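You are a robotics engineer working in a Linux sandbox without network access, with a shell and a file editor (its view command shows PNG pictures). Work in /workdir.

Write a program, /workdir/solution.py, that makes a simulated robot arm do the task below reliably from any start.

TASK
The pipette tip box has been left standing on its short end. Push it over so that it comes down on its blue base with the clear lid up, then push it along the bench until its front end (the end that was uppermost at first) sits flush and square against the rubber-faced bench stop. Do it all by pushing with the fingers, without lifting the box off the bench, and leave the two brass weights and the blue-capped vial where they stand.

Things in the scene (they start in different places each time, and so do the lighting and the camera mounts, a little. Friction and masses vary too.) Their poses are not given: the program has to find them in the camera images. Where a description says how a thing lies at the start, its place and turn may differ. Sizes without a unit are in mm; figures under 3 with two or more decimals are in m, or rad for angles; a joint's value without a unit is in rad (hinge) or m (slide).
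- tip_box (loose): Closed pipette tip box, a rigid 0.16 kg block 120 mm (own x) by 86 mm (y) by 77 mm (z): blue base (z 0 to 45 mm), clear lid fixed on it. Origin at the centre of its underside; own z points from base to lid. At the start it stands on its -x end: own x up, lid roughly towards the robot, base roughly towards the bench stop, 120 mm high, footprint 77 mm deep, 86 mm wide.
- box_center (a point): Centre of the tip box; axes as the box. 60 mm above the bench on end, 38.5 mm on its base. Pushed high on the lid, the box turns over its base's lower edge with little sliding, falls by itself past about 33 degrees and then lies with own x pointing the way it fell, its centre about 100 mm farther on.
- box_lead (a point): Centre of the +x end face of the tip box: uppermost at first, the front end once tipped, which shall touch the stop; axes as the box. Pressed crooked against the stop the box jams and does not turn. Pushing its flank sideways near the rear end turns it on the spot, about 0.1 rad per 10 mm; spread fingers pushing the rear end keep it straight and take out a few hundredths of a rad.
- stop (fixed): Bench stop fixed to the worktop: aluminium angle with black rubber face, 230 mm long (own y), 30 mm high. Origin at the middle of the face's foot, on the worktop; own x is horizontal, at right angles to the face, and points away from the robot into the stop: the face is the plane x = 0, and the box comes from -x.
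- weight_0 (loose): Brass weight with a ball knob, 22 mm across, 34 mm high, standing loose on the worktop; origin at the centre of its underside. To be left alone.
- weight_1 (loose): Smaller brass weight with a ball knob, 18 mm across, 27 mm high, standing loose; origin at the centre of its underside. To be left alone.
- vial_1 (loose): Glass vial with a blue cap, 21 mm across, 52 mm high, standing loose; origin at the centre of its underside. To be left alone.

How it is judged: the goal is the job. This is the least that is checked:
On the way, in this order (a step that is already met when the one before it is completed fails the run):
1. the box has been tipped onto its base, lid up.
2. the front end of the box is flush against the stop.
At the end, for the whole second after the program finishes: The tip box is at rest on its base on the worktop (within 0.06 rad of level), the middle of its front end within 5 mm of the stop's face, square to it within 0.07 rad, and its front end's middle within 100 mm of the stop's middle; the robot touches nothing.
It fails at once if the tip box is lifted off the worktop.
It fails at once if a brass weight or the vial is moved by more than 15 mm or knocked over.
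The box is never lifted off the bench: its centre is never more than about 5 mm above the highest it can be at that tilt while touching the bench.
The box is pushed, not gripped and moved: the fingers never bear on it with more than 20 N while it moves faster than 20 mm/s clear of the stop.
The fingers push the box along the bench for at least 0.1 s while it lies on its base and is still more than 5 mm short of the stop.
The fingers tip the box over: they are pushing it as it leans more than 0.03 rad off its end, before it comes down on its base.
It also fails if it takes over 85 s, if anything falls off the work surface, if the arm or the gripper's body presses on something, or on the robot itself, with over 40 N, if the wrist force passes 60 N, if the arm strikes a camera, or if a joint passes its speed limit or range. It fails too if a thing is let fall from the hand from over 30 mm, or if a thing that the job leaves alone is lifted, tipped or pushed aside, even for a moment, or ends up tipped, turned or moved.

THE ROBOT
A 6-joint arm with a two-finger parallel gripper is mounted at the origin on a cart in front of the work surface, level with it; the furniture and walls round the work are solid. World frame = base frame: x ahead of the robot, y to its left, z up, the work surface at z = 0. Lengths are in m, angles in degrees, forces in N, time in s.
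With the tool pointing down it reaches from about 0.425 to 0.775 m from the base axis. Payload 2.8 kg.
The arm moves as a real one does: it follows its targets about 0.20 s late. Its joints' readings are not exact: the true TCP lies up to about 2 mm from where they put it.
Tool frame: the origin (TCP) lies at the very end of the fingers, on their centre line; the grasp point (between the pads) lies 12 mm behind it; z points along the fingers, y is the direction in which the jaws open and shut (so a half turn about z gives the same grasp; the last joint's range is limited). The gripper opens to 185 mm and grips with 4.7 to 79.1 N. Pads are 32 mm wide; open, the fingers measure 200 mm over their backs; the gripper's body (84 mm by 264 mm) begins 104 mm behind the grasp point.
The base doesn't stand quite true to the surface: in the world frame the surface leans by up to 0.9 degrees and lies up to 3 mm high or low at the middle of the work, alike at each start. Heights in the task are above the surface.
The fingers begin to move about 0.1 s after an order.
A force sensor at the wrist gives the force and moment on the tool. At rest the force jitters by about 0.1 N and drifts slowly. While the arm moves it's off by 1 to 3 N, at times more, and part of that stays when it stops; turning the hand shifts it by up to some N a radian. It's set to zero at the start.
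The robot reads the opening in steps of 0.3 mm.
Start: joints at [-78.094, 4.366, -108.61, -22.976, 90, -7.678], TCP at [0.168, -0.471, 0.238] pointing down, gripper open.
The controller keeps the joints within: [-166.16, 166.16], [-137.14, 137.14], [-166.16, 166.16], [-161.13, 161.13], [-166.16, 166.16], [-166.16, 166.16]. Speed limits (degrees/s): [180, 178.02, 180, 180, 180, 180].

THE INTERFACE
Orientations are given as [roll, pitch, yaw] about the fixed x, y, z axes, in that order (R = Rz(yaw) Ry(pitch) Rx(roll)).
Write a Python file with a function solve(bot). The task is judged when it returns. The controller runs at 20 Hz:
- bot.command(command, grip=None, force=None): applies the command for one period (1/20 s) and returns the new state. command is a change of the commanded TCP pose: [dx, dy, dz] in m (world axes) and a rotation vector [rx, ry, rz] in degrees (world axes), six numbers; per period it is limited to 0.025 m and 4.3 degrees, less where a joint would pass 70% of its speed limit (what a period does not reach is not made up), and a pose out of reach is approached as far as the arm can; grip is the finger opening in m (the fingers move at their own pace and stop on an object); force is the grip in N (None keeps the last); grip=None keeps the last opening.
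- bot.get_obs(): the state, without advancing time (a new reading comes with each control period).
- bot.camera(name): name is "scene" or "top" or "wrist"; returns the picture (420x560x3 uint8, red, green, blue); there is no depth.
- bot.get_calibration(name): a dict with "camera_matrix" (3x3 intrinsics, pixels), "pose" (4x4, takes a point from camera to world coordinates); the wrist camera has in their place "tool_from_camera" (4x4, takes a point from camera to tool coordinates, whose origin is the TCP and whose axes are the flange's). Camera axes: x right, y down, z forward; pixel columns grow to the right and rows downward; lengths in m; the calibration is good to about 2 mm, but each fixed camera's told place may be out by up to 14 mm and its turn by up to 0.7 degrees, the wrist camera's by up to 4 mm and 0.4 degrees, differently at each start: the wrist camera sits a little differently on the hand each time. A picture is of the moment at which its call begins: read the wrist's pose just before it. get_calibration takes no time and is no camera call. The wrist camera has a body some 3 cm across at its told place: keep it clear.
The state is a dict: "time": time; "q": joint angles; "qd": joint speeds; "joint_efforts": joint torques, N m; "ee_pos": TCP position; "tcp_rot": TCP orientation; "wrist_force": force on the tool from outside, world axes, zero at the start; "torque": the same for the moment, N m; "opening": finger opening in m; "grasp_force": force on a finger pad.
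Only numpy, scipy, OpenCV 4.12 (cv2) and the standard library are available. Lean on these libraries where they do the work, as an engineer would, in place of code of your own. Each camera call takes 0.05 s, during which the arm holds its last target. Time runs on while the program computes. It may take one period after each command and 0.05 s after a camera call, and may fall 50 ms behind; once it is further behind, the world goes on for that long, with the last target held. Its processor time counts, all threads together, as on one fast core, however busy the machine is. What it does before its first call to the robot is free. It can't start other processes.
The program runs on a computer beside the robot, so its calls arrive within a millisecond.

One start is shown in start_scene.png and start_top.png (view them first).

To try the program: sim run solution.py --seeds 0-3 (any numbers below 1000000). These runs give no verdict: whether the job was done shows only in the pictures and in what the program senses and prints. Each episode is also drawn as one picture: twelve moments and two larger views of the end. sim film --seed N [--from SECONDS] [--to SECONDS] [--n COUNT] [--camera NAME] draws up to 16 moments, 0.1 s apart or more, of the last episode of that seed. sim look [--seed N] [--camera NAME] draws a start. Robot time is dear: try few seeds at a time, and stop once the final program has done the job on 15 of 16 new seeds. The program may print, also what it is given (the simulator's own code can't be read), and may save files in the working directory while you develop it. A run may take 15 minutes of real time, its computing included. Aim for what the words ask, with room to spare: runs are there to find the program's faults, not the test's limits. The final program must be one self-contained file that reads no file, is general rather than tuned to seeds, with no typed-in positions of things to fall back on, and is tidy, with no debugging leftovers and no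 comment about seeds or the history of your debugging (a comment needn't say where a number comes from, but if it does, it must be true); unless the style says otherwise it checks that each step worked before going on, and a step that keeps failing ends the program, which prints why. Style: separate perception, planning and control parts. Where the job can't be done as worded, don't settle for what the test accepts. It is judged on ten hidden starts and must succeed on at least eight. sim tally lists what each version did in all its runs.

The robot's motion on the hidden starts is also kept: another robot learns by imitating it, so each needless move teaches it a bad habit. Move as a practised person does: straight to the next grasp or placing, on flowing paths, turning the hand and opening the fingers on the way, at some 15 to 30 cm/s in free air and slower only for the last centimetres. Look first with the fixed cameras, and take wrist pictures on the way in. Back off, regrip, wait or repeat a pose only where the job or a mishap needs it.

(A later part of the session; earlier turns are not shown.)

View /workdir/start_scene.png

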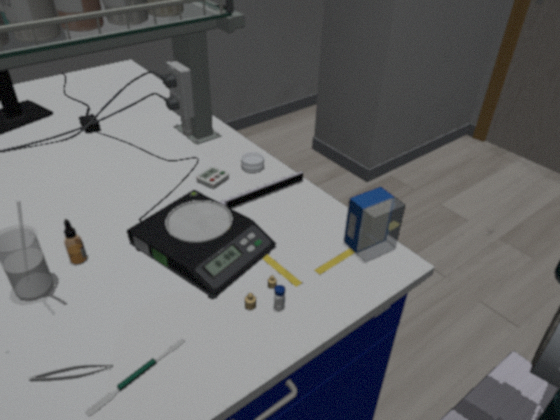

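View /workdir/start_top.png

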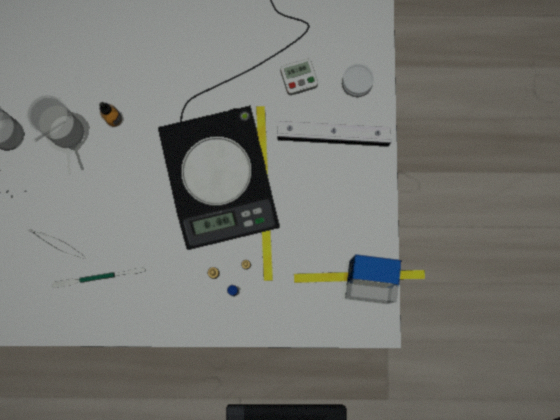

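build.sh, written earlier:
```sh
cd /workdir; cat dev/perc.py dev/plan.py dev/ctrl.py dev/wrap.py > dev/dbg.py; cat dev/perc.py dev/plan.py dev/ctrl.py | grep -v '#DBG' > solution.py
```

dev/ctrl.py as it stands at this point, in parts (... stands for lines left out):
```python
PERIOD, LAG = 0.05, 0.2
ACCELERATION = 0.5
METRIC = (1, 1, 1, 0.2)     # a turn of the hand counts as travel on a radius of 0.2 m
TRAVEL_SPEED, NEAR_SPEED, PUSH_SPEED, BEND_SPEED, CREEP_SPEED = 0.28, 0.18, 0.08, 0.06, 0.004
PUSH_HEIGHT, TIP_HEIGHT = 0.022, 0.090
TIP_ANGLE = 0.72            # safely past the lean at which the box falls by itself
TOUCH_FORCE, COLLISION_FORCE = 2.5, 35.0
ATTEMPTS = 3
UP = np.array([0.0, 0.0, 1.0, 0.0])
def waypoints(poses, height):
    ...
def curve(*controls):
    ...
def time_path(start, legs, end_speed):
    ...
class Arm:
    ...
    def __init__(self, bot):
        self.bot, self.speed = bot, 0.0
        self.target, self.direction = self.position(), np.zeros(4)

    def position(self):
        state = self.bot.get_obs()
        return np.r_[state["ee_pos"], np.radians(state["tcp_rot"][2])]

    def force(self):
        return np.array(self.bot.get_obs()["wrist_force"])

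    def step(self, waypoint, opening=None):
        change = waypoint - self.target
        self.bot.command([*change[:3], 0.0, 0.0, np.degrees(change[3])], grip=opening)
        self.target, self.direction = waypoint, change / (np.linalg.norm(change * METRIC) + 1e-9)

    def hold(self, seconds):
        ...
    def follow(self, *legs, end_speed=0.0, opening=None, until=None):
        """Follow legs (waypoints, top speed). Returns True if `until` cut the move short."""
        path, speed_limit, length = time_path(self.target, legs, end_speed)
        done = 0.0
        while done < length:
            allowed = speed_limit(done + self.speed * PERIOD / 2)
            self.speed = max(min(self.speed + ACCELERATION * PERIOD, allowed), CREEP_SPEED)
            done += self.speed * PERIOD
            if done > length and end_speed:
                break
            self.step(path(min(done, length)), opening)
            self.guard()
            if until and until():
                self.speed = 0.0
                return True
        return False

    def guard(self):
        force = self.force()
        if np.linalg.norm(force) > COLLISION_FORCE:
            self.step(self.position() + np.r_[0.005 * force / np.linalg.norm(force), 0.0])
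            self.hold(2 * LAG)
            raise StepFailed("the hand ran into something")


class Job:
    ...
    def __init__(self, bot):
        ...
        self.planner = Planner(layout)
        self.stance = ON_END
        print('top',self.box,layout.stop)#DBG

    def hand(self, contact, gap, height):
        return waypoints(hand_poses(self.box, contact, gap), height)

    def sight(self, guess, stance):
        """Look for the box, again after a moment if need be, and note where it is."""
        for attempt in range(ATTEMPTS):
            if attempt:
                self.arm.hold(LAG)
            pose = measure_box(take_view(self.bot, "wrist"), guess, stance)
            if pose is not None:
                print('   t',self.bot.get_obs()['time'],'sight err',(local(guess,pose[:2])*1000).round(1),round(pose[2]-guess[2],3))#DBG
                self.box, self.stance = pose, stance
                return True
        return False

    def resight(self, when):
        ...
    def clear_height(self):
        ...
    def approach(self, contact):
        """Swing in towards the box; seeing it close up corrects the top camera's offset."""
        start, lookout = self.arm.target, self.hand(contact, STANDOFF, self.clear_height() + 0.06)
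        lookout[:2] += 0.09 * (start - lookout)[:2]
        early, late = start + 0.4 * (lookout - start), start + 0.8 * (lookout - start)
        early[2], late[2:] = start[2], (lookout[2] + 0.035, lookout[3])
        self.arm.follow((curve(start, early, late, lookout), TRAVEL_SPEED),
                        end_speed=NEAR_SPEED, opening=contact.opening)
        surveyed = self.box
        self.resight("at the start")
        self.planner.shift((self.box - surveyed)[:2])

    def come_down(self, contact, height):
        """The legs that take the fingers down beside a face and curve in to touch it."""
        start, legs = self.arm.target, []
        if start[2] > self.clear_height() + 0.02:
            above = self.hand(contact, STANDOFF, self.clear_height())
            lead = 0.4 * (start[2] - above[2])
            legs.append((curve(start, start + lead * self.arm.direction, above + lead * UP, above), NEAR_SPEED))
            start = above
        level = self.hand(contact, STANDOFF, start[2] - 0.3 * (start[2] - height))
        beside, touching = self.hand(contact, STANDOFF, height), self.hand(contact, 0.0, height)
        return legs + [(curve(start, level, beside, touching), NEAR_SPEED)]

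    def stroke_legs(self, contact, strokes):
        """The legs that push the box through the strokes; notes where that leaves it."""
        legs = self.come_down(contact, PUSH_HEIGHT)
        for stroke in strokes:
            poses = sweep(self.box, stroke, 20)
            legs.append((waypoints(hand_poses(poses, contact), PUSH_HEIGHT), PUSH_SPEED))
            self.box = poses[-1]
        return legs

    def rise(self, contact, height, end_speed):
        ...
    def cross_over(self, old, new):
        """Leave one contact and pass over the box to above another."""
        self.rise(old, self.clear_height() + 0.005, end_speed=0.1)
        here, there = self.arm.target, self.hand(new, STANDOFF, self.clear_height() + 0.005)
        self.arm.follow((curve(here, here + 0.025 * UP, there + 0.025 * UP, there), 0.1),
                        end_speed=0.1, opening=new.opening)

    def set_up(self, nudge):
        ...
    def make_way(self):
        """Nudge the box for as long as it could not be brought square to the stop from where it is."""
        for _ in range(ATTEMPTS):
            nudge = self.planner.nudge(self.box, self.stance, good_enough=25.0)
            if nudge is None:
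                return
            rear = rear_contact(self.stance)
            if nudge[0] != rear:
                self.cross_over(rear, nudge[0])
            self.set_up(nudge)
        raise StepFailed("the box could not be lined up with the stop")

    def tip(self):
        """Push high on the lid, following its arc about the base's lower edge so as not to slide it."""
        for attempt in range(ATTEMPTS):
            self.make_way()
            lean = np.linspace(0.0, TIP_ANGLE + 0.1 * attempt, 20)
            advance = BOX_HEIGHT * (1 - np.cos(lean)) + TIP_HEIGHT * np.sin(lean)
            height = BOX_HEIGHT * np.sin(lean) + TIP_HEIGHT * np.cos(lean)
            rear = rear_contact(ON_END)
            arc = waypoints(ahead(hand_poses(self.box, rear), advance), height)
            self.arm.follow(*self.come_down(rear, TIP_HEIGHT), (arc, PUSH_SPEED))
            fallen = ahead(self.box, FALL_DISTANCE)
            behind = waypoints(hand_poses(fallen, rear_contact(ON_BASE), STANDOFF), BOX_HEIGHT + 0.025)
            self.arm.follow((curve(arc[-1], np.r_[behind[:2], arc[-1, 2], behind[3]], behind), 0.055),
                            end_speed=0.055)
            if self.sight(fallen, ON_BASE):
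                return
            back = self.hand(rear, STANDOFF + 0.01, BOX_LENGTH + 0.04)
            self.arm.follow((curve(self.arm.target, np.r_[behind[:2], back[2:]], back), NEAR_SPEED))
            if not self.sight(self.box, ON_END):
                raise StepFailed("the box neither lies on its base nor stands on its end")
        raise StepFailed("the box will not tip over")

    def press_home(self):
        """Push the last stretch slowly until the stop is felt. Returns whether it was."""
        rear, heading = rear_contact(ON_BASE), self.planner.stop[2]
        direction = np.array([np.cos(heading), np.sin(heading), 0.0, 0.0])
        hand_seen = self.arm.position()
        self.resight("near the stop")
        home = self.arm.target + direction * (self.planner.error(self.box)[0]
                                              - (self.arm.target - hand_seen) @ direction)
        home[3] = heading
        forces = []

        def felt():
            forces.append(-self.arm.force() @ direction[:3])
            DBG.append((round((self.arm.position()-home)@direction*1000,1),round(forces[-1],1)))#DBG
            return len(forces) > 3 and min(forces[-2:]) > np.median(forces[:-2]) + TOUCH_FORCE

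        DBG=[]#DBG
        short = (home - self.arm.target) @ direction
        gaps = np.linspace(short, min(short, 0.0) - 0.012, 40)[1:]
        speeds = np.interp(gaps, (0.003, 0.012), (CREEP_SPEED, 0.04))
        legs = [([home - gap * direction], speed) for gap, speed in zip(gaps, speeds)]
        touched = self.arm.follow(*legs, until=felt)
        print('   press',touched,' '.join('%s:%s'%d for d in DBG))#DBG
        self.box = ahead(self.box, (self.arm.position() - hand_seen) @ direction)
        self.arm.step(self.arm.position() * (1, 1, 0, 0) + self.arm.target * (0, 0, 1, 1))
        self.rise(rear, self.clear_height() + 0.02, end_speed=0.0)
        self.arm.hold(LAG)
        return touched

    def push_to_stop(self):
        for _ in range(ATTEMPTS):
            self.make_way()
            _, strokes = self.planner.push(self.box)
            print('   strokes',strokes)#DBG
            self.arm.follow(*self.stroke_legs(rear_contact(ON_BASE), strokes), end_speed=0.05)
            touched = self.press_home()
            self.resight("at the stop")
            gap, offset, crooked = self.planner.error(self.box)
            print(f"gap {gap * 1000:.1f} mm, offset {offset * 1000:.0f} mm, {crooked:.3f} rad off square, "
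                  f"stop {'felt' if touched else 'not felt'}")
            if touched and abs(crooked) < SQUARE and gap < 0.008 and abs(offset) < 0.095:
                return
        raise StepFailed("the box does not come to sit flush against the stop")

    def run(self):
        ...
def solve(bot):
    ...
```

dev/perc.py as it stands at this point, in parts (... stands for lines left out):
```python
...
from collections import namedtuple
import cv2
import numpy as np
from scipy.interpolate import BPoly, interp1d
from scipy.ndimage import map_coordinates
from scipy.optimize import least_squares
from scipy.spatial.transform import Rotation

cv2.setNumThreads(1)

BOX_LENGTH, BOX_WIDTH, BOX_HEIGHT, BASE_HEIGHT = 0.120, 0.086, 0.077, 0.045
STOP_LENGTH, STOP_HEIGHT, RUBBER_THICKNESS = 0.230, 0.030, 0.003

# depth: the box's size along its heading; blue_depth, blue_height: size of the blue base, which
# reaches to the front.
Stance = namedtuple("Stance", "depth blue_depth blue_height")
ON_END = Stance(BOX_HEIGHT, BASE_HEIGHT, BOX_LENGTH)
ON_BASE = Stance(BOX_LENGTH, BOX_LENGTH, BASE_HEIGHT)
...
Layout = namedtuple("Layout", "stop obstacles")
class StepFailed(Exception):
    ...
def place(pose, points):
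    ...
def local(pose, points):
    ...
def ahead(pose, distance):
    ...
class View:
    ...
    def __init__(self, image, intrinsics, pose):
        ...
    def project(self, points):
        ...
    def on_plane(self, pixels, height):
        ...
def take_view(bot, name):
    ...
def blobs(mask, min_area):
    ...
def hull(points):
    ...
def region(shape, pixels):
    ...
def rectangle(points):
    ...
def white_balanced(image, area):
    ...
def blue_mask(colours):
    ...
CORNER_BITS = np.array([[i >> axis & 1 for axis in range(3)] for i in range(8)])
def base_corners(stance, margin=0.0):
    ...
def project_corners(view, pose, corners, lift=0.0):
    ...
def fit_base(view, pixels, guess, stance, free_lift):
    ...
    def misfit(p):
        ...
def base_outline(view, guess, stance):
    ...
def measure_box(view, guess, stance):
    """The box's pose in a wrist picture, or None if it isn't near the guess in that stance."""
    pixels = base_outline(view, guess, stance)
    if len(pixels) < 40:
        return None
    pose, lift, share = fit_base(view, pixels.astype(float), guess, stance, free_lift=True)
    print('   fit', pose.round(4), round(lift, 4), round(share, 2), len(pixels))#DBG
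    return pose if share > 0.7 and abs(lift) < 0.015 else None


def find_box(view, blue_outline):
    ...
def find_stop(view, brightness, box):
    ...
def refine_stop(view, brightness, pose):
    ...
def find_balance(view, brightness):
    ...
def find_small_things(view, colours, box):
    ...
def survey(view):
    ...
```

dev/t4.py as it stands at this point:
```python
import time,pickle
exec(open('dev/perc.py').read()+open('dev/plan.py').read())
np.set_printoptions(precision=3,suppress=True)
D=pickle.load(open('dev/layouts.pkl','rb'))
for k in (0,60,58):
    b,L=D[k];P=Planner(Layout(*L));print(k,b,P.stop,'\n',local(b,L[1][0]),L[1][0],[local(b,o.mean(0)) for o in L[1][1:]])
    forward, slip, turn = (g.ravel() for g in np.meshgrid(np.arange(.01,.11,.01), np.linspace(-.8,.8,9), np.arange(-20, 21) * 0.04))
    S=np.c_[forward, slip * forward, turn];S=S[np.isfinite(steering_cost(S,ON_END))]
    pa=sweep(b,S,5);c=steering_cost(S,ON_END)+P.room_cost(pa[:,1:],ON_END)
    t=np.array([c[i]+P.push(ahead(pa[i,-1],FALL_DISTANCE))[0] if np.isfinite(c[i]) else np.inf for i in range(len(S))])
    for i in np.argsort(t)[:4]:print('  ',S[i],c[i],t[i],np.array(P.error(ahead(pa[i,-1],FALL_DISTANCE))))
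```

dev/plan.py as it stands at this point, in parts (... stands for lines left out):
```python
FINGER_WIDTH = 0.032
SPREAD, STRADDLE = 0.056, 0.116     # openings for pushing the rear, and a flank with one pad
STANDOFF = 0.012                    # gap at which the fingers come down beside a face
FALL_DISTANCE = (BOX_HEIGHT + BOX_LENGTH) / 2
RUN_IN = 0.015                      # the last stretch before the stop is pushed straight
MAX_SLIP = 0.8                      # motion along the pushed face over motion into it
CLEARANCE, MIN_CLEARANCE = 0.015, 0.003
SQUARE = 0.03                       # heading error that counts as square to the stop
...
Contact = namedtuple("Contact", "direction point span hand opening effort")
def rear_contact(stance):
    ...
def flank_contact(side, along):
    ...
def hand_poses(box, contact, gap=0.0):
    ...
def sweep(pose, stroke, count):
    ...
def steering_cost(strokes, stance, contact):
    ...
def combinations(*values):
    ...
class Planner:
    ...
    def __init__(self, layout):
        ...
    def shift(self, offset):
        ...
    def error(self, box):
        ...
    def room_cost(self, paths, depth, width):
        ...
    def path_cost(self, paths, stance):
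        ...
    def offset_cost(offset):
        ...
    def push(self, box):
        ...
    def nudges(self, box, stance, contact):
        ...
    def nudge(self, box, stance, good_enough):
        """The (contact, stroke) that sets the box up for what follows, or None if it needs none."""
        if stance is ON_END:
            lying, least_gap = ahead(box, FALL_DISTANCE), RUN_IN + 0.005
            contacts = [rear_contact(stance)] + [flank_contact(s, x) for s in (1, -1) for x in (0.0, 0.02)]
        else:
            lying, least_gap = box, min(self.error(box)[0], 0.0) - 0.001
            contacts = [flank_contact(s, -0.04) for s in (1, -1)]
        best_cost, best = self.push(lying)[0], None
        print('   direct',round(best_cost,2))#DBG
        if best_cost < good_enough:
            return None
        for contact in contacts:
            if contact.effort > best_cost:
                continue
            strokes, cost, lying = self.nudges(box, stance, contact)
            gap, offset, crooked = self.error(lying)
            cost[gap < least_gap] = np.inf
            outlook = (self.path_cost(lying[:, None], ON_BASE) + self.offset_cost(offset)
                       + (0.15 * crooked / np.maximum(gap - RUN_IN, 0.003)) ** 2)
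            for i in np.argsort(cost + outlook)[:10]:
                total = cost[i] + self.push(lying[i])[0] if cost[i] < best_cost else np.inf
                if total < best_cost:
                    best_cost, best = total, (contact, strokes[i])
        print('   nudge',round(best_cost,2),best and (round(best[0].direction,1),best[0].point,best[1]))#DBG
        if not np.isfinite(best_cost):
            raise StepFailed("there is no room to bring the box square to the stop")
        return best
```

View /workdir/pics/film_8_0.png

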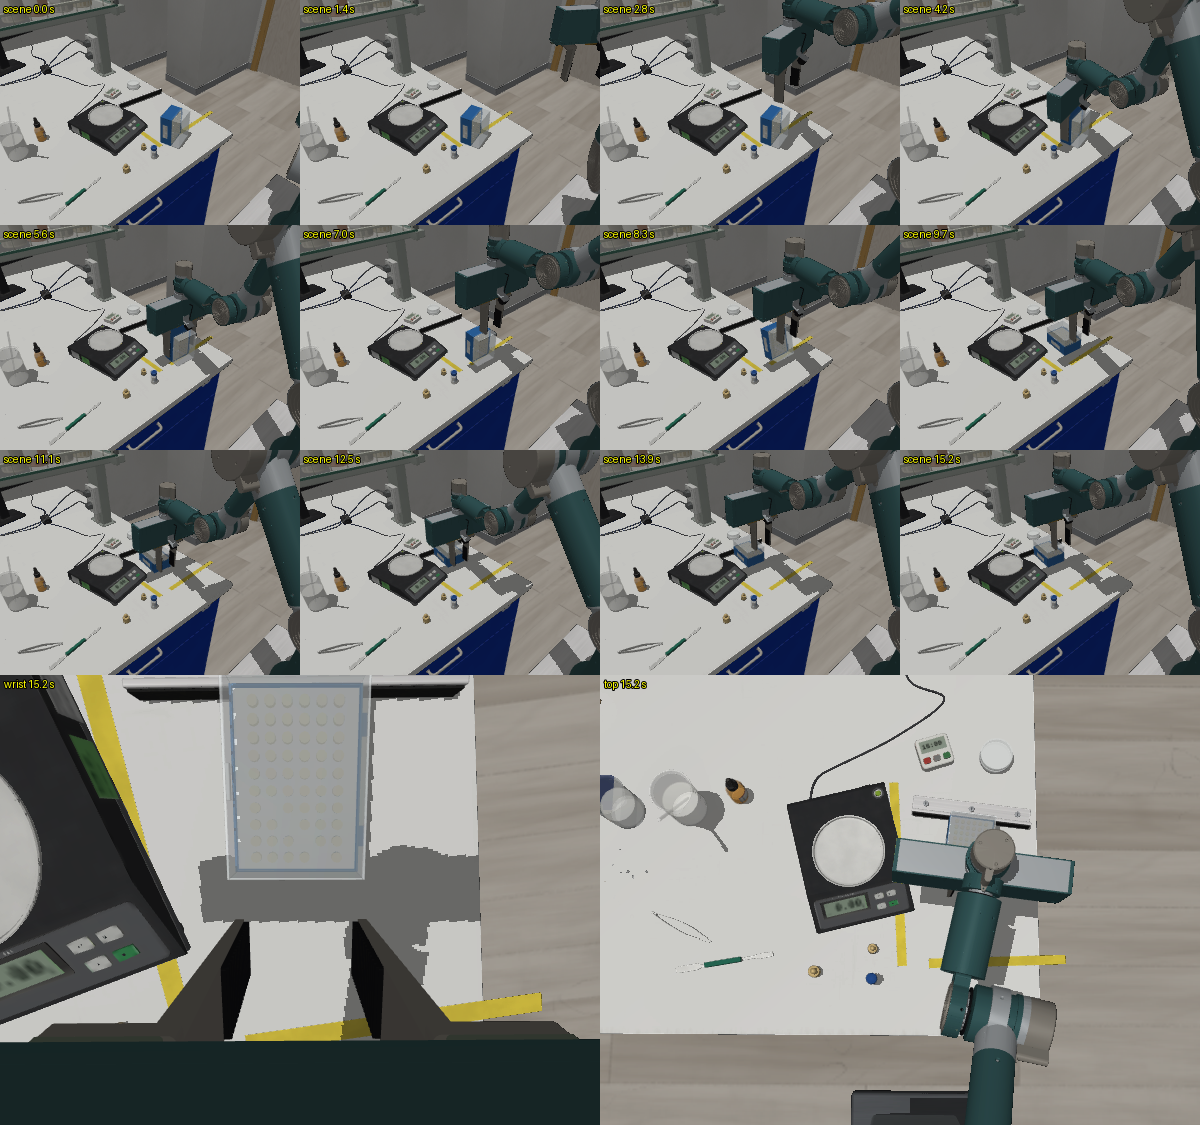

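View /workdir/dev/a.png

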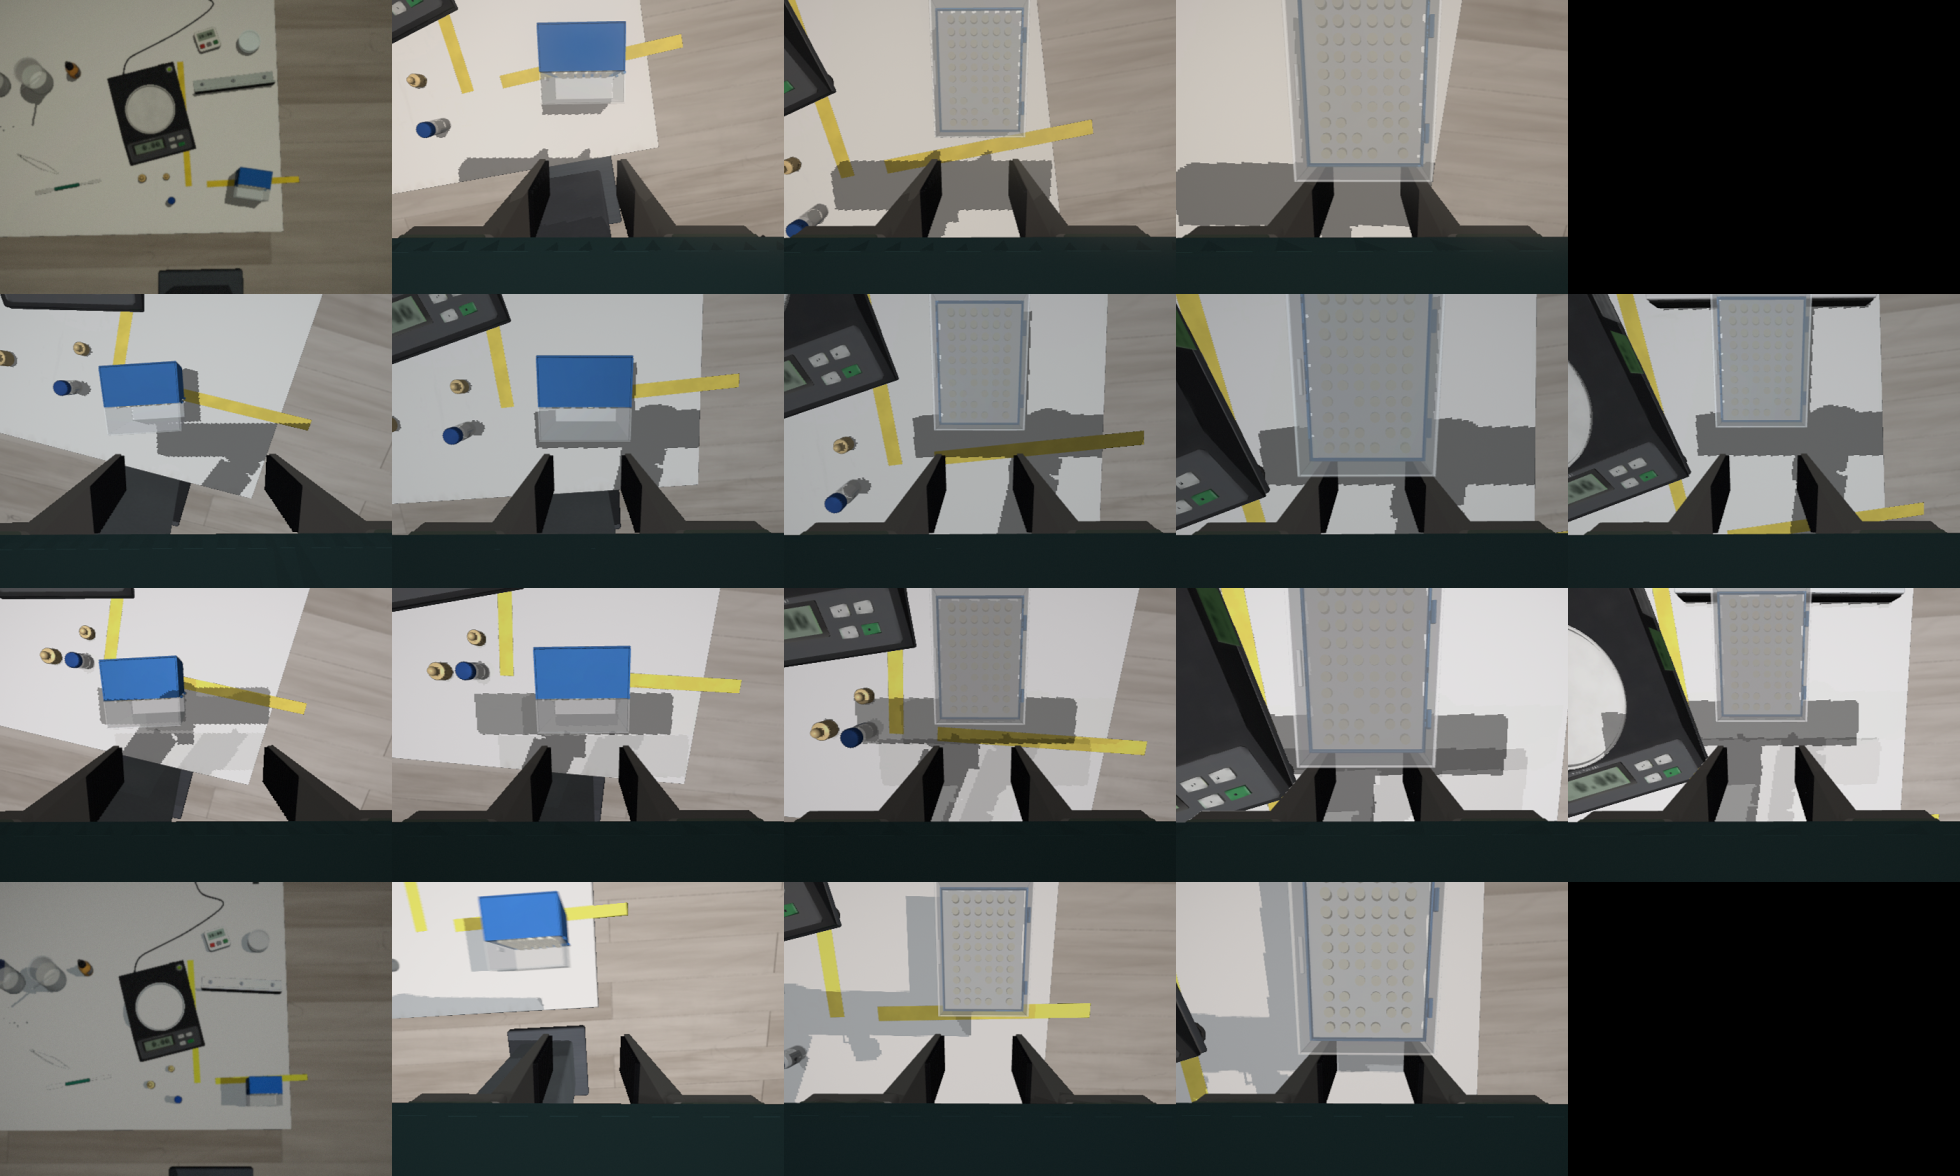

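```bash
cd /workdir; sed -i 's/0.230, 0.030, 0.003/0.230, 0.030, 0.005/' dev/perc.py; python3 - <<'E'
s=open('dev/ctrl.py').read()
def rep(a,b):
    global s
    assert s.count(a)==1,a
    s=s.replace(a,b)
rep("2.5, 35.0","2.5, 25.0")
rep('''            self.guard()
            if until and until():
                self.speed = 0.0
                return True
''','''            if until and until():
                self.speed = 0.0
                return True
            if self.resistance() > COLLISION_FORCE:
                self.step(self.position() - 0.005 * self.direction)
                self.hold(2 * LAG)
                raise StepFailed("the hand ran into something")
''')
a=s.index("    def guard(");b=s.index("class Job")
s=s[:a].rstrip()+"\n\n\n"+s[b:]
rep('''    def force(self):
        return np.array(self.bot.get_obs()["wrist_force"])
''','''    def resistance(self):
        """The wrist force against the direction of travel."""
        return -np.dot(self.bot.get_obs()["wrist_force"], self.direction[:3])
''')
rep("forces.append(-self.arm.force() @ direction[:3])","forces.append(self.arm.resistance())")
rep("            return len(forces) > 3 and min(forces[-2:]) > np.median(forces[:-2]) + TOUCH_FORCE\n",
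"""            rise = np.array(forces[-2:]) - np.median(forces)
            return rise.min() > TOUCH_FORCE or rise[-1] > 2 * TOUCH_FORCE
""")
rep("np.interp(gaps, (0.003, 0.012), (CREEP_SPEED, 0.04))","np.interp(gaps, (0.0035, 0.007, 0.015), (CREEP_SPEED, 0.012, 0.05))")
rep('''        self.resight("at the start")
''','''        self.resight("on the way in")
        here, above = self.arm.target, self.hand(contact, STANDOFF, self.clear_height())
        lead = 0.4 * (here[2] - above[2])
        self.arm.follow((curve(here, here + lead * self.arm.direction, above + lead * UP, above), NEAR_SPEED),
                        end_speed=0.12)
        self.resight("from above")
''')
a=s.index("        start, legs = self.arm.target, []");b=s.index("        level = self.hand")
s=s[:a]+"        start = self.arm.target\n"+s[b:]
rep("The legs that take the fingers down beside a face and curve in","The leg that takes the fingers down beside a face and curves in")
rep("return legs + [(curve(start, level, beside, touching), NEAR_SPEED)]","return curve(start, level, beside, touching), NEAR_SPEED")
rep("legs = self.come_down(contact, PUSH_HEIGHT)","legs = [self.come_down(contact, PUSH_HEIGHT)]")
rep("follow(*self.come_down(rear, TIP_HEIGHT)","follow(self.come_down(rear, TIP_HEIGHT)")
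open('dev/ctrl.py','w').write(s)
E
sh dev/build.sh; for s in 33 37 30 60 41; do sim run dev/dbg.py --seeds $s; done
```

```text
seed 33: ran (10.75 s)
  peaks (forces smoothed over 0.04 s; joint_speed as a share of its limit): {'wrist_N': 14.22, 'joint_speed': 0.23}
  printed:
    top [ 0.4596 -0.1349 -0.001 ] [ 0.7463 -0.0863 -0.0619]
       direct 0.39
       fit [ 0.4692 -0.136   0.0111] -0.0074 0.99 157
       t 2.0 sight err [ 9.6 -1.2] 0.012
       fit [ 0.4671 -0.1387  0.0039] -0.0042 1.0 158
       t 2.5 sight err [-2.1 -2.6] -0.007
       direct 0.38
       fit [ 0.5707 -0.1411  0.0022] -0.0002 0.92 157
       t 4.65 sight err [ 5.  -2.8] -0.002
       direct 0.41
       strokes [array([ 0.0315,  0.0032, -0.0642]), array([0.0733, 0.    , 0.    ])]
       fit [ 0.6613 -0.1423 -0.067 ] -0.0004 0.89 122
       t 6.7 sight err [-14.1   0.2] -0.005
       press True -21.3:0.6 -18.3:1.7 -16.0:1.8 -14.0:2.2 -12.3:1.5 -10.9:1.5 -9.6:1.5 -8.6:1.9 -7.8:1.8 -7.0:1.7 -6.4:1.6 -5.9:1.6 -5.4:2.1 -5.0:1.9 -4.6:1.9 -4.3:1.8 -4.0:1.8 -3.8:1.7 -3.5:1.9 -3.3:1.8 -3.1:1.9 -2.9:1.8 -2.7:1.9 -2.4:1.7 -2.3:1.9 -2.0:2.0 -1.8:1.8 -1.6:2.0 -1.4:2.4 -1.4:8.6
       fit [ 0.6903 -0.1444 -0.0658] 0.0011 0.92 157
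       t 9.45 sight err [ 1.3 -0.1] 0.001
    gap 0.1 mm, offset -58 mm, -0.004 rad off square, stop felt
    The box lies on its base, flush against the stop.
    /workdir/dev/rec/214269232.pkl
seed 33 drawn, picture: /workdir/pics/film_11_33.png
1 run
seed 37: ran (13.47 s, 0.07 s of it while the program computed)
  peaks (forces smoothed over 0.04 s; joint_speed as a share of its limit): {'wrist_N': 14.03, 'joint_speed': 0.25}
  printed:
    top [ 0.5263 -0.148  -0.3531] [ 0.7949 -0.0781  0.0536]
       direct 87.86
       nudge 5.47 (0.0, (-0.0385, 0.0), array([0.06, 0.  , 0.45]))
       fit [ 0.5169 -0.1528 -0.355 ] -0.0054 1.0 158
       t 2.075 sight err [-7.1 -7.7] -0.002
       fit [ 0.5159 -0.1534 -0.3559] -0.0051 1.0 157
       t 2.575 sight err [-0.7 -0.9] -0.001
       fit [ 0.5741 -0.162   0.0904] -0.001 0.98 158
       t 5.525 sight err [-0.9 -0.8] -0.004
       direct 0.51
       fit [ 0.6734 -0.1552  0.0869] -0.0016 0.92 157
       t 7.575 sight err [ 1.  -2.2] -0.004
       direct 0.57
       strokes [array([ 0.0299,  0.006 , -0.0333]), array([0.0099, 0.    , 0.    ])]
       fit [ 0.6978 -0.1482  0.0577] -0.0023 0.9 122
       t 8.825 sight err [-15.   -0.8] 0.004
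       press True -22.8:0.4 -20.0:1.1 -17.8:1.3 -15.9:1.0 -14.0:1.0 -12.3:1.0 -10.8:1.5 -9.5:1.5 -8.5:1.2 -7.7:1.6 -7.0:1.3 -6.4:1.5 -5.9:1.4 -5.4:1.4 -5.0:1.6 -4.7:1.4 -4.3:1.4 -4.1:1.5 -3.8:1.6 -3.6:1.4 -3.3:1.3 -3.1:1.4 -2.9:1.5 -2.7:1.5 -2.5:1.5 -2.3:1.4 -2.1:1.4 -1.9:1.4 -1.7:1.1 -1.5:1.4 -1.3:1.3 -1.1:1.4 -0.9:1.2 -0.7:1.3 -0.5:1.3 -0.3:1.4 -0.1:1.2 0.1:1.4 0.3:1.3 0.5:1.3 0.6:6.5
       fit [ 0.7301 -0.1459  0.0556] -0.0004 0.91 158
       t 12.175 sight err [1.7 0.5] -0.002
    gap -2.3 mm, offset -59 mm, 0.002 rad off square, stop felt
    The box lies on its base, flush against the stop.
    /workdir/dev/rec/214280137.pkl
seed 37 drawn, picture: /workdir/pics/film_12_37.png
1 run
seed 30: ran (13.65 s, 0.05 s of it while the program computed)
  peaks (forces smoothed over 0.04 s; joint_speed as a share of its limit): {'wrist_N': 13.76, 'joint_speed': 0.37}
  printed:
    top [ 0.4418 -0.0301 -0.0275] [ 0.7196 -0.0959  0.0262]
       direct inf
       nudge 3.8 (0.0, (-0.0385, 0.0), array([ 0.03,  0.  , -0.15]))
       fit [ 0.4561 -0.0189 -0.0208] -0.01 0.9 158
       t 2.25 sight err [13.9 11.6] 0.007
       fit [ 0.4542 -0.0244 -0.026 ] -0.0078 1.0 157
       t 2.85 sight err [-1.7 -5.5] -0.005
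       fit [ 0.4808 -0.0292 -0.1702] -0.0001 1.0 158
       t 4.95 sight err [-2.9 -2.3] 0.006
       direct 0.32
       fit [ 0.5793 -0.0469 -0.1692] -0.0016 0.93 157
       t 7.0 sight err [ 1.5 -0.8] 0.001
       direct 0.31
       strokes [array([ 0.059 , -0.0118,  0.1955]), array([0.0192, 0.    , 0.    ])]
       fit [ 0.638  -0.0636  0.02  ] -0.0025 0.9 122
       t 8.9 sight err [-18.3  -0.8] -0.006
       press True -26.1:0.4 -23.2:1.2 -20.9:2.5 -18.6:2.3 -16.3:1.8 -14.3:1.6 -12.4:1.4 -10.9:1.5 -9.6:1.4 -8.6:1.5 -7.7:1.6 -7.0:1.8 -6.4:1.7 -5.9:1.4 -5.4:1.6 -5.0:1.6 -4.7:1.6 -4.3:1.3 -4.0:1.5 -3.8:1.4 -3.5:1.6 -3.2:1.6 -3.1:1.6 -2.9:1.5 -2.6:1.3 -2.4:1.4 -2.2:1.2 -2.0:1.3 -1.8:1.3 -1.6:1.3 -1.4:1.3 -1.2:1.3 -1.0:1.3 -0.8:1.4 -0.6:1.5 -0.4:1.4 -0.2:1.4 -0.0:1.4 0.2:1.4 0.4:1.4 0.6:1.4 0.8:1.4 0.9:8.0
       fit [ 0.6741 -0.0623  0.0264] -0.0014 0.93 157
       t 12.35 sight err [2.  0.6] 0.006
    gap -2.8 mm, offset 29 mm, 0.000 rad off square, stop felt
    The box lies on its base, flush against the stop.
    /workdir/dev/rec/214291959.pkl
seed 30 drawn, picture: /workdir/pics/film_13_30.png
1 run
seed 60: ran (15.47 s, 0.07 s of it while the program computed)
  peaks (forces smoothed over 0.04 s; joint_speed as a share of its limit): {'wrist_N': 17.63, 'joint_speed': 0.18}
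  printed:
    top [ 0.5649 -0.0505  0.4635] [ 0.7754 -0.093   0.1197]
       direct inf
       nudge 5.65 (-1.6, (0.02, 0.043), array([ 0.009 , -0.045 , -0.3439]))
       fit [ 0.5574 -0.0444  0.4682] -0.0241 0.84 158
       fit [ 0.5573 -0.0504  0.4673] -0.0059 1.0 157
       t 3.025 sight err [-6.7  3.5] 0.004
       fit [ 0.5561 -0.0509  0.4682] -0.0096 1.0 158
       t 3.675 sight err [-1.3  0.1] 0.001
       fit [ 0.5743 -0.093   0.0431] -0.0057 1.0 158
       t 7.725 sight err [-3.7 -1.4] -0.081
       direct 0.32
       fit [ 0.6749 -0.0904  0.041 ] -0.0006 0.92 157
       t 9.975 sight err [ 2.2 -1.8] -0.002
       direct 0.39
       strokes [array([ 0.0159, -0.0032,  0.0786]), array([0., 0., 0.])]
       fit [ 0.682  -0.0903  0.0643] -0.0009 0.9 122
       t 10.975 sight err [-8.6  3. ] -0.055
       press True -18.1:0.5 -16.1:1.0 -14.6:1.6 -13.4:1.4 -12.1:1.6 -10.8:1.3 -9.6:1.1 -8.6:1.1 -7.8:1.1 -7.1:1.2 -6.5:1.2 -6.0:1.1 -5.5:1.4 -5.1:1.6 -4.7:1.7 -4.4:1.8 -4.1:1.5 -3.8:1.6 -3.6:1.6 -3.4:1.8 -3.2:1.6 -3.0:1.6 -2.7:1.7 -2.5:1.6 -2.3:1.4 -2.1:1.5 -1.9:1.5 -1.7:1.6 -1.6:1.4 -1.3:1.3 -1.1:1.6 -0.9:1.6 -0.7:1.4 -0.5:1.5 -0.3:1.3 -0.2:4.1 -0.1:9.2
       fit [ 0.7069 -0.0881  0.1143] -0.0005 0.92 149
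       t 14.175 sight err [1.4 0.6] 0.05
    gap -1.3 mm, offset 12 mm, -0.005 rad off square, stop felt
    The box lies on its base, flush against the stop.
    /workdir/dev/rec/214305658.pkl
seed 60 drawn, picture: /workdir/pics/film_14_60.png
1 run
seed 41: ran (10.95 s)
  peaks (forces smoothed over 0.04 s; joint_speed as a share of its limit): {'wrist_N': 13.96, 'joint_speed': 0.18}
  printed:
    top [ 0.5404 -0.1192  0.0974] [ 0.7713 -0.0793  0.0803]
       direct 0.1
       fit [ 0.555  -0.1299  0.1366] 0.0031 0.97 73
       t 2.15 sight err [ 13.5 -12.1] 0.039
       fit [ 0.5549 -0.1288  0.1105] -0.001 0.98 157
       t 2.7 sight err [0.  1.1] -0.026
       direct 0.1
       fit [ 0.653  -0.1191  0.114 ] 0.0025 0.92 157
       t 4.85 sight err [ 0.1 -1.3] 0.003
       direct 0.11
       strokes [array([ 0.018 ,  0.0018, -0.0337]), array([0.0419, 0.    , 0.    ])]
       fit [ 0.6994 -0.1123  0.0772] 0.0019 0.9 121
       t 6.35 sight err [-13.1   1. ] -0.003
       press True -20.6:1.1 -17.8:1.5 -15.7:1.4 -14.0:1.5 -12.3:1.3 -10.9:1.3 -9.6:1.7 -8.6:1.9 -7.8:1.6 -7.1:1.7 -6.5:1.4 -5.9:1.7 -5.5:1.9 -5.1:1.7 -4.7:2.0 -4.4:1.8 -4.1:1.7 -3.8:1.8 -3.6:1.9 -3.4:1.9 -3.1:2.0 -2.9:1.9 -2.7:2.0 -2.5:1.8 -2.3:1.8 -2.1:2.0 -1.9:1.7 -1.7:1.8 -1.5:1.7 -1.3:1.7 -1.1:1.8 -0.9:1.8 -0.7:1.8 -0.5:1.7 -0.3:2.0 -0.1:1.8 0.1:1.7 0.3:1.7 0.5:1.7 0.6:6.9
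       fit [ 0.7289 -0.1106  0.0804] 0.0032 0.92 157
       t 9.65 sight err [ 0.8 -0.5] 0.003
    gap -1.5 mm, offset -17 mm, 0.000 rad off square, stop felt
    The box lies on its base, flush against the stop.
    /workdir/dev/rec/214316077.pkl
seed 41 drawn, picture: /workdir/pics/film_15_41.png
1 run
```

```bash
cd /workdir; cat > dev/t5.py <<'E'
import pickle,glob
src=open('dev/perc.py').read()
exec('\n'.join(l for l in src.split('\n') if '#DBG' not in l))
np.set_printoptions(precision=1,suppress=True,linewidth=200)
M=[]
for f in sorted(glob.glob('dev/rec/*.pkl'))[4:]:
    log,pics=pickle.load(open(f,'rb'))
    b,L=survey(View(pics[0][3],pics[0][2]['camera_matrix'],pics[0][2]['pose']))
    T=np.array([o['time'] for c,o in log]);P=np.array([np.r_[o['ee_pos'],o['tcp_rot'][2]] for c,o in log])
    print(f)
    for lat in (0,.015,.03):
      row=[]
      for n,o,c,im in pics[1:3]:
        q=interp1d(T,P,axis=0,fill_value='extrapolate')(o['time']-lat)
        t=np.eye(4);t[:3,:3]=Rotation.from_euler('xyz',[*o['tcp_rot'][:2],q[3]],degrees=True).as_matrix();t[:3,3]=q[:3]
        v=View(im,c['camera_matrix'],t@c['tool_from_camera']);px=base_outline(v,b,ON_END)
        p,l,sh=fit_base(v,px.astype(float),b,ON_END,True);row+=[np.r_[p-b,l,sh/10]*1000]
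        if lat==0:
            m=im[:,:,::-1].copy()
            for u in px:cv2.circle(m,tuple(map(int,u)),1,(0,0,255),-1)
            for u in project_corners(v,p,base_corners(ON_END),l):cv2.circle(m,tuple(map(int,u)),2,(0,255,0),-1)
            M.append(m[:280])
      print(lat,*row)
cv2.imwrite('dev/a.png',np.vstack([np.hstack(M[i:i+2]) for i in range(0,len(M),2)]))
E
python3 dev/t5.py
```

View /workdir/dev/a.png

```text
dev/rec/214269232.pkl
0 [ 9.6 -1.2 12.1 -7.4 98.7] [  7.6  -3.8   4.9  -4.2 100. ]
0.015 [ 8.2 -5.   3.6 -6.5 98.7] [  6.5  -4.8   4.4  -2.  100. ]
0.03 [ 6.8 -8.9 -4.9 -5.6 98.7] [  5.4  -5.7   3.9   0.2 100. ]
dev/rec/214280137.pkl
0 [ -9.4  -4.8  -1.9  -5.4 100. ] [-10.4  -5.3  -2.8  -5.1 100. ]
0.015 [-11.6  -8.3  -7.4  -4.5 100. ] [-11.   -6.3  -2.8  -2.9 100. ]
0.03 [-13.7 -11.8 -12.8  -3.5 100. ] [-11.6  -7.3  -2.7  -0.6 100. ]
dev/rec/214291959.pkl
0 [ 14.2  11.2   6.7 -10.   89.9] [ 12.4   5.7   1.5  -7.8 100. ]
0.015 [13.3  7.1  0.2 -9.2 90.6] [ 11.5   4.3   1.3  -5.9 100. ]
0.03 [12.3  3.  -6.3 -8.3 89.9] [ 10.6   2.9   1.1  -4.  100. ]
dev/rec/214305658.pkl
0 [ -7.4   6.2   4.6 -24.1  83.6] [ -7.5   0.1   3.8  -5.9 100. ]
0.015 [ -9.5   3.3  -1.9 -23.3  83.6] [ -8.3  -0.5   3.1  -5.7 100. ]
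0.03 [-11.6   0.4  -8.3 -22.5  83.6] [ -9.   -1.1   2.4  -5.5 100. ]
dev/rec/214316077.pkl
0 [ 14.6 -10.7  39.2   3.1  97.3] [14.5 -9.6 13.1 -1.  98.1]
0.015 [ 12.9 -14.7  31.    4.2  97.3] [ 13.  -10.2  11.8   0.9  98.1]
0.03 [  9.4 -21.5  10.9  13.5  94.6] [ 11.4 -10.9  10.6   2.9  98.1]
```

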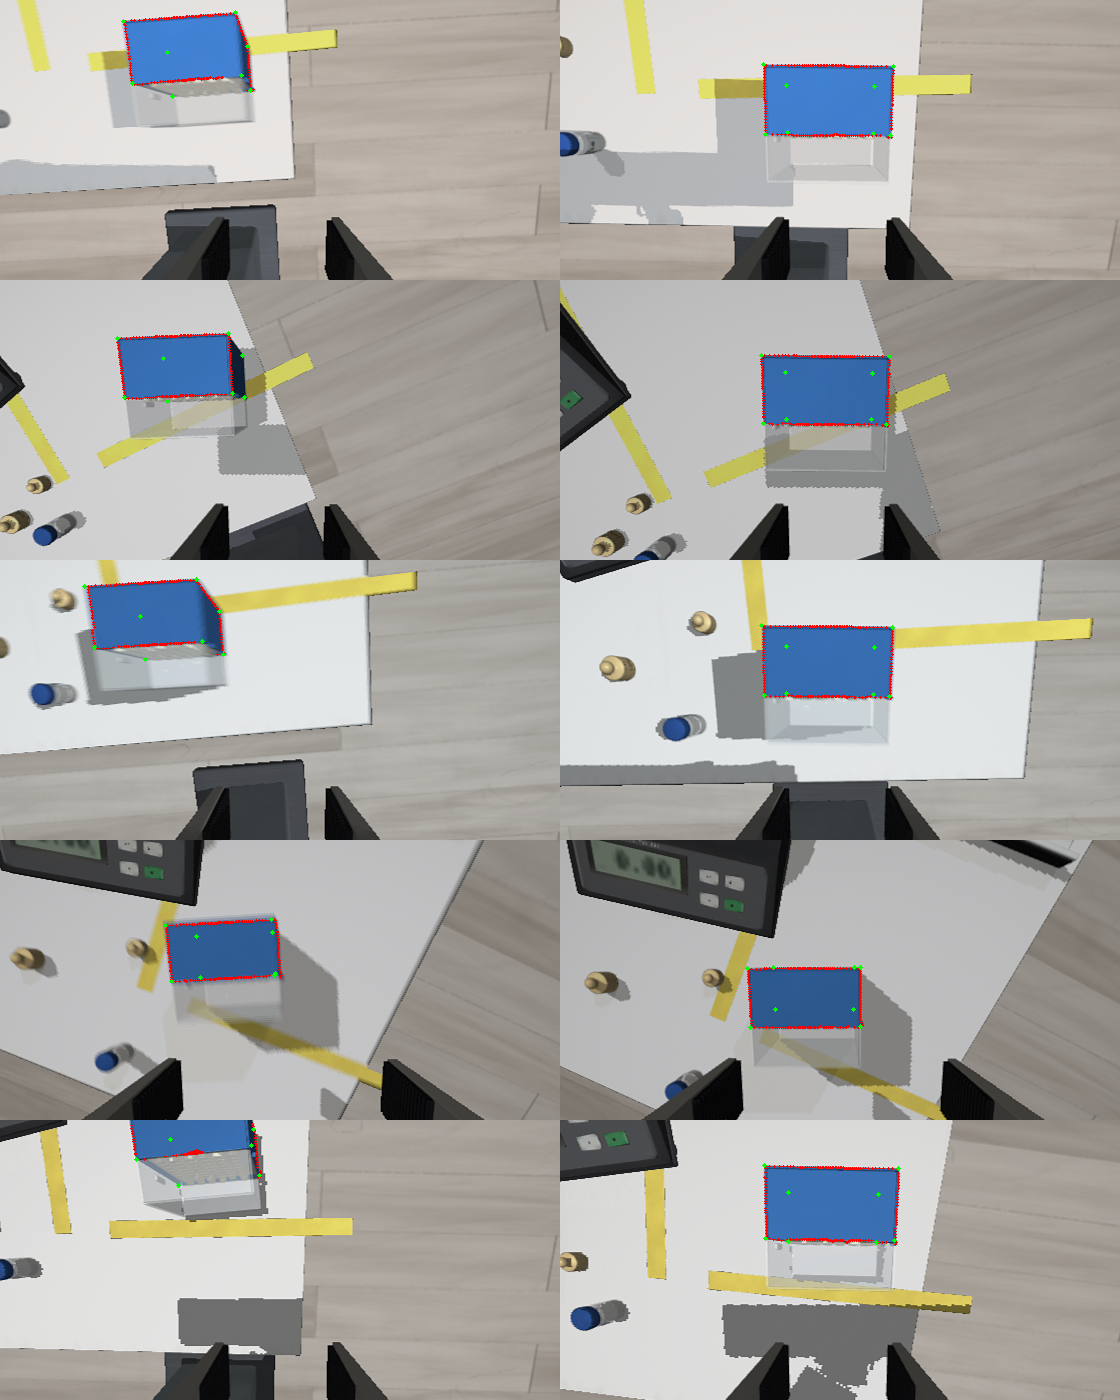

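```bash
cd /workdir; python3 - <<'E'
s=open('dev/ctrl.py').read()
def rep(a,b):
    global s
    assert s.count(a)==1,a
    s=s.replace(a,b)
rep('''    def sight(self, guess, stance):''','''    def sight(self, guess, stance, attempts=ATTEMPTS):''')
rep('''        for attempt in range(ATTEMPTS):
            if attempt:''','''        for attempt in range(attempts):
            if attempt:''')
rep('''        self.resight("on the way in")
''','''        self.sight(surveyed, ON_END, attempts=1)    # blurred by the motion, so only a first correction
''')
a=s.index("    def come_down(");b=s.index("        for stroke in strokes:")
s=s[:a]+'''    def come_down(self, contact, height, gap=0.0):
        """The legs that take the fingers down beside a face and curve in to that gap from it."""
        start, legs = self.arm.target, []
        above = self.hand(contact, STANDOFF, start[2])
        if np.linalg.norm((above - start)[:2]) > 0.7 * STANDOFF:
            legs, start = [(curve(start, above), NEAR_SPEED)], above
        beside = self.hand(contact, STANDOFF, height)
        path = curve(start, above + 0.3 * (beside - above), beside, self.hand(contact, gap, height))
        return legs + [(path, NEAR_SPEED)]

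    def stroke_legs(self, contact, strokes):
        """The legs that push the box through the strokes; notes where that leaves it."""
        legs = self.come_down(contact, PUSH_HEIGHT, gap=0.0 if strokes else STANDOFF / 2)
'''+s[b:]
rep("follow(self.come_down(rear, TIP_HEIGHT)","follow(*self.come_down(rear, TIP_HEIGHT)")
rep('''        self.rise(old, self.clear_height() + 0.005, end_speed=0.1)
''','''        if self.arm.target[2] < self.clear_height():
            self.rise(old, self.clear_height() + 0.005, end_speed=0.1)
''')
rep("curve(self.arm.target, np.r_[behind[:2], back[2:]], back), NEAR_SPEED))","curve(self.arm.target, np.r_[back[:2], behind[2:]], back), PUSH_SPEED))\n            self.arm.hold(2 * LAG)")
rep("min(short, 0.0) - 0.012, 40)","min(short, 0.0) - 0.02, 60)")
rep("(0.0035, 0.007, 0.015)","(0.0025, 0.006, 0.014)")
open('dev/ctrl.py','w').write(s)
s=open('dev/perc.py').read()
rep("    return pose if share > 0.7 and abs(lift) < 0.015 else None","    return pose if share > 0.7 and abs(lift) < (0.03 if stance is ON_END else 0.015) else None")
open('dev/perc.py','w').write(s)
s=open('dev/plan.py').read()
rep('''        best_cost, best = self.push(lying)[0], None
''','''        best_cost, best = (self.push(lying)[0] if self.error(lying)[0] > least_gap else np.inf), None
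''')
open('dev/plan.py','w').write(s)
E
sh dev/build.sh
python3 - <<'E'
s=open('/workdir/dev/dbg.py').read()
s=s.replace("TIP_ANGLE + 0.1 * attempt","(TIP_ANGLE if attempt else 0.3)").replace("""            fallen = ahead(self.box, FALL_DISTANCE)
            behind = waypoints(hand_poses(fallen, rear_contact(ON_BASE), STANDOFF), BOX_HEIGHT + 0.025)
""","""            fallen = ahead(self.box, FALL_DISTANCE)
            behind = waypoints(hand_poses(fallen, rear_contact(ON_BASE), STANDOFF), BOX_HEIGHT + 0.025)
            if not attempt: behind=arc[-1]-(.01,0,.005,0)
""")
s=s.replace("""        for _ in range(ATTEMPTS):
            self.make_way()
            _, strokes""","""        for k in range(ATTEMPTS):
            self.make_way()
            if k==0: self.planner.stop[2]+=0.12
            _, strokes""").replace("""            self.resight("at the stop")""","""            if k==0: self.planner.stop[2]-=0.12
            self.resight("at the stop")""").replace("(0.0025, 0.006, 0.014)","(0.008, 0.012, 0.02)")
open('/workdir/dev/fault.py','w').write(s)
E
sim run dev/fault.py --seeds 4
```

```text
seed 4: ran (23.8 s)
  peaks (forces smoothed over 0.04 s; joint_speed as a share of its limit): {'wrist_N': 15.51, 'joint_speed': 0.23}
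  printed:
    top [ 0.4806 -0.0903 -0.085 ] [ 0.7667 -0.0717 -0.1095]
       direct 0.27
       fit [ 0.4948 -0.0988 -0.0703] -0.0074 0.99 157
       t 2.1 sight err [14.9 -7.3] 0.015
       fit [ 0.4941 -0.1    -0.0768] -0.0069 0.99 158
       t 2.6 sight err [-0.5 -1.2] -0.007
       direct 0.26
       fit [ 0.5838 -0.1082 -0.1003] 0.0708 0.45 158
       fit [ 0.5713 -0.1056 -0.0623] 0.0715 0.56 157
       fit [ 0.5708 -0.1056 -0.0598] 0.0719 0.57 158
       fit [ 0.4941 -0.1001 -0.0736] -0.0066 0.99 157
       t 6.05 sight err [-0.  -0.1] 0.003
       direct 0.26
       fit [ 0.592  -0.1089 -0.0685] -0.003 0.93 158
       t 8.55 sight err [-0.2 -1.6] 0.005
       direct 0.27
       strokes [array([ 0.0342, -0.0034,  0.0791]), array([0.0795, 0.    , 0.    ])]
       fit [ 0.6905 -0.1104  0.0162] -0.0038 0.9 122
       t 10.75 sight err [-15.1   2.3] 0.006
       press True -22.4:-1.4 -19.6:-0.5 -17.6:0.1 -16.1:-0.3 -14.9:-0.0 -13.9:-0.1 -13.0:-0.1 -12.3:-0.3 -11.6:-0.2 -11.0:-0.2 -10.5:-0.0 -10.1:-0.0 -9.7:-0.1 -9.3:-0.3 -9.0:-0.4 -8.7:-0.2 -8.4:-0.1 -8.2:-0.3 -7.9:-0.1 -7.7:-0.2 -7.5:-0.2 -7.3:-0.1 -7.1:-0.0 -6.9:-0.1 -6.7:-0.2 -6.5:-0.1 -6.3:-0.0 -6.1:-0.0 -5.9:-0.1 -5.7:-0.2 -5.5:0.1 -5.3:-0.1 -5.1:-0.0 -4.9:0.1 -4.7:0.1 -4.5:-0.0 -4.3:1.5 -4.2:5.9
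       fit [ 0.7176 -0.1106  0.0116] -0.003 0.92 157
       t 13.95 sight err [ 1.2 -0.7] -0.005
    gap -0.5 mm, offset -29 mm, 0.121 rad off square, stop felt
       direct inf
       nudge 5.18 (1.6, (-0.04, -0.043), array([ 0.   ,  0.013, -0.1  ]))
       fit [ 0.719  -0.1017 -0.0862] -0.0023 0.93 157
       t 17.2 sight err [ 1.3 -4. ] 0.002
       direct 0.06
       strokes []
       fit [ 0.7187 -0.1012 -0.0879] -0.0042 0.9 123
       t 17.8 sight err [-0.4  0.5] -0.002
       press True 1.8:-0.2 1.7:-0.2 1.8:-0.2 1.9:-0.2 2.0:-0.2 2.2:-0.2 2.3:-0.2 2.5:-0.2 2.9:-0.2 3.3:-0.2 3.6:-0.2 3.7:-0.2 3.8:-0.2 3.9:-0.2 3.9:-0.2 4.0:-0.2 4.1:-0.2 4.1:-0.2 4.1:-0.2 4.2:-0.2 4.2:-0.2 4.2:-0.2 4.3:-0.2 4.3:-2.2 4.3:-2.7 4.4:-2.7 4.6:-2.6 4.8:-2.6 5.1:-2.5 5.4:-2.8 5.8:-2.6 6.1:-2.4 6.4:-2.3 6.6:-2.7 6.6:-2.6 6.6:-2.5 6.7:-2.6 6.8:-2.6 6.9:-2.5 7.0:-2.4 7.2:-2.5 7.4:-2.5 7.5:-2.5 7.7:-2.5 7.9:-2.7 8.1:-2.6 8.3:-2.5 8.5:-2.6 8.7:-2.5 8.9:-2.6 9.1:-2.5 9.3:-1.6 9.4:-0.3 9.6:-0.6 9.8:-0.5 10.0:-0.5 10.2:-0.4 10.4:-0.4 10.6:-0.4 10.8:-0.4 11.0:-0.4 11.2:-0.4 11.4:-0.2 11.7:-0.3 11.9:-0.4 12.0:-0.2 12.3:-0.1 12.5:-0.3 12.6:2.5 12.6:7.0
       fit [ 0.7219 -0.1027 -0.1028] -0.0029 0.92 158
       t 22.5 sight err [-8.3 -1.2] -0.015
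    gap -4.4 mm, offset -27 mm, 0.007 rad off square, stop felt
    The box lies on its base, flush against the stop.
    /workdir/dev/rec/214388095.pkl
seed 4 drawn, picture: /workdir/pics/film_16_4.png
1 run
```

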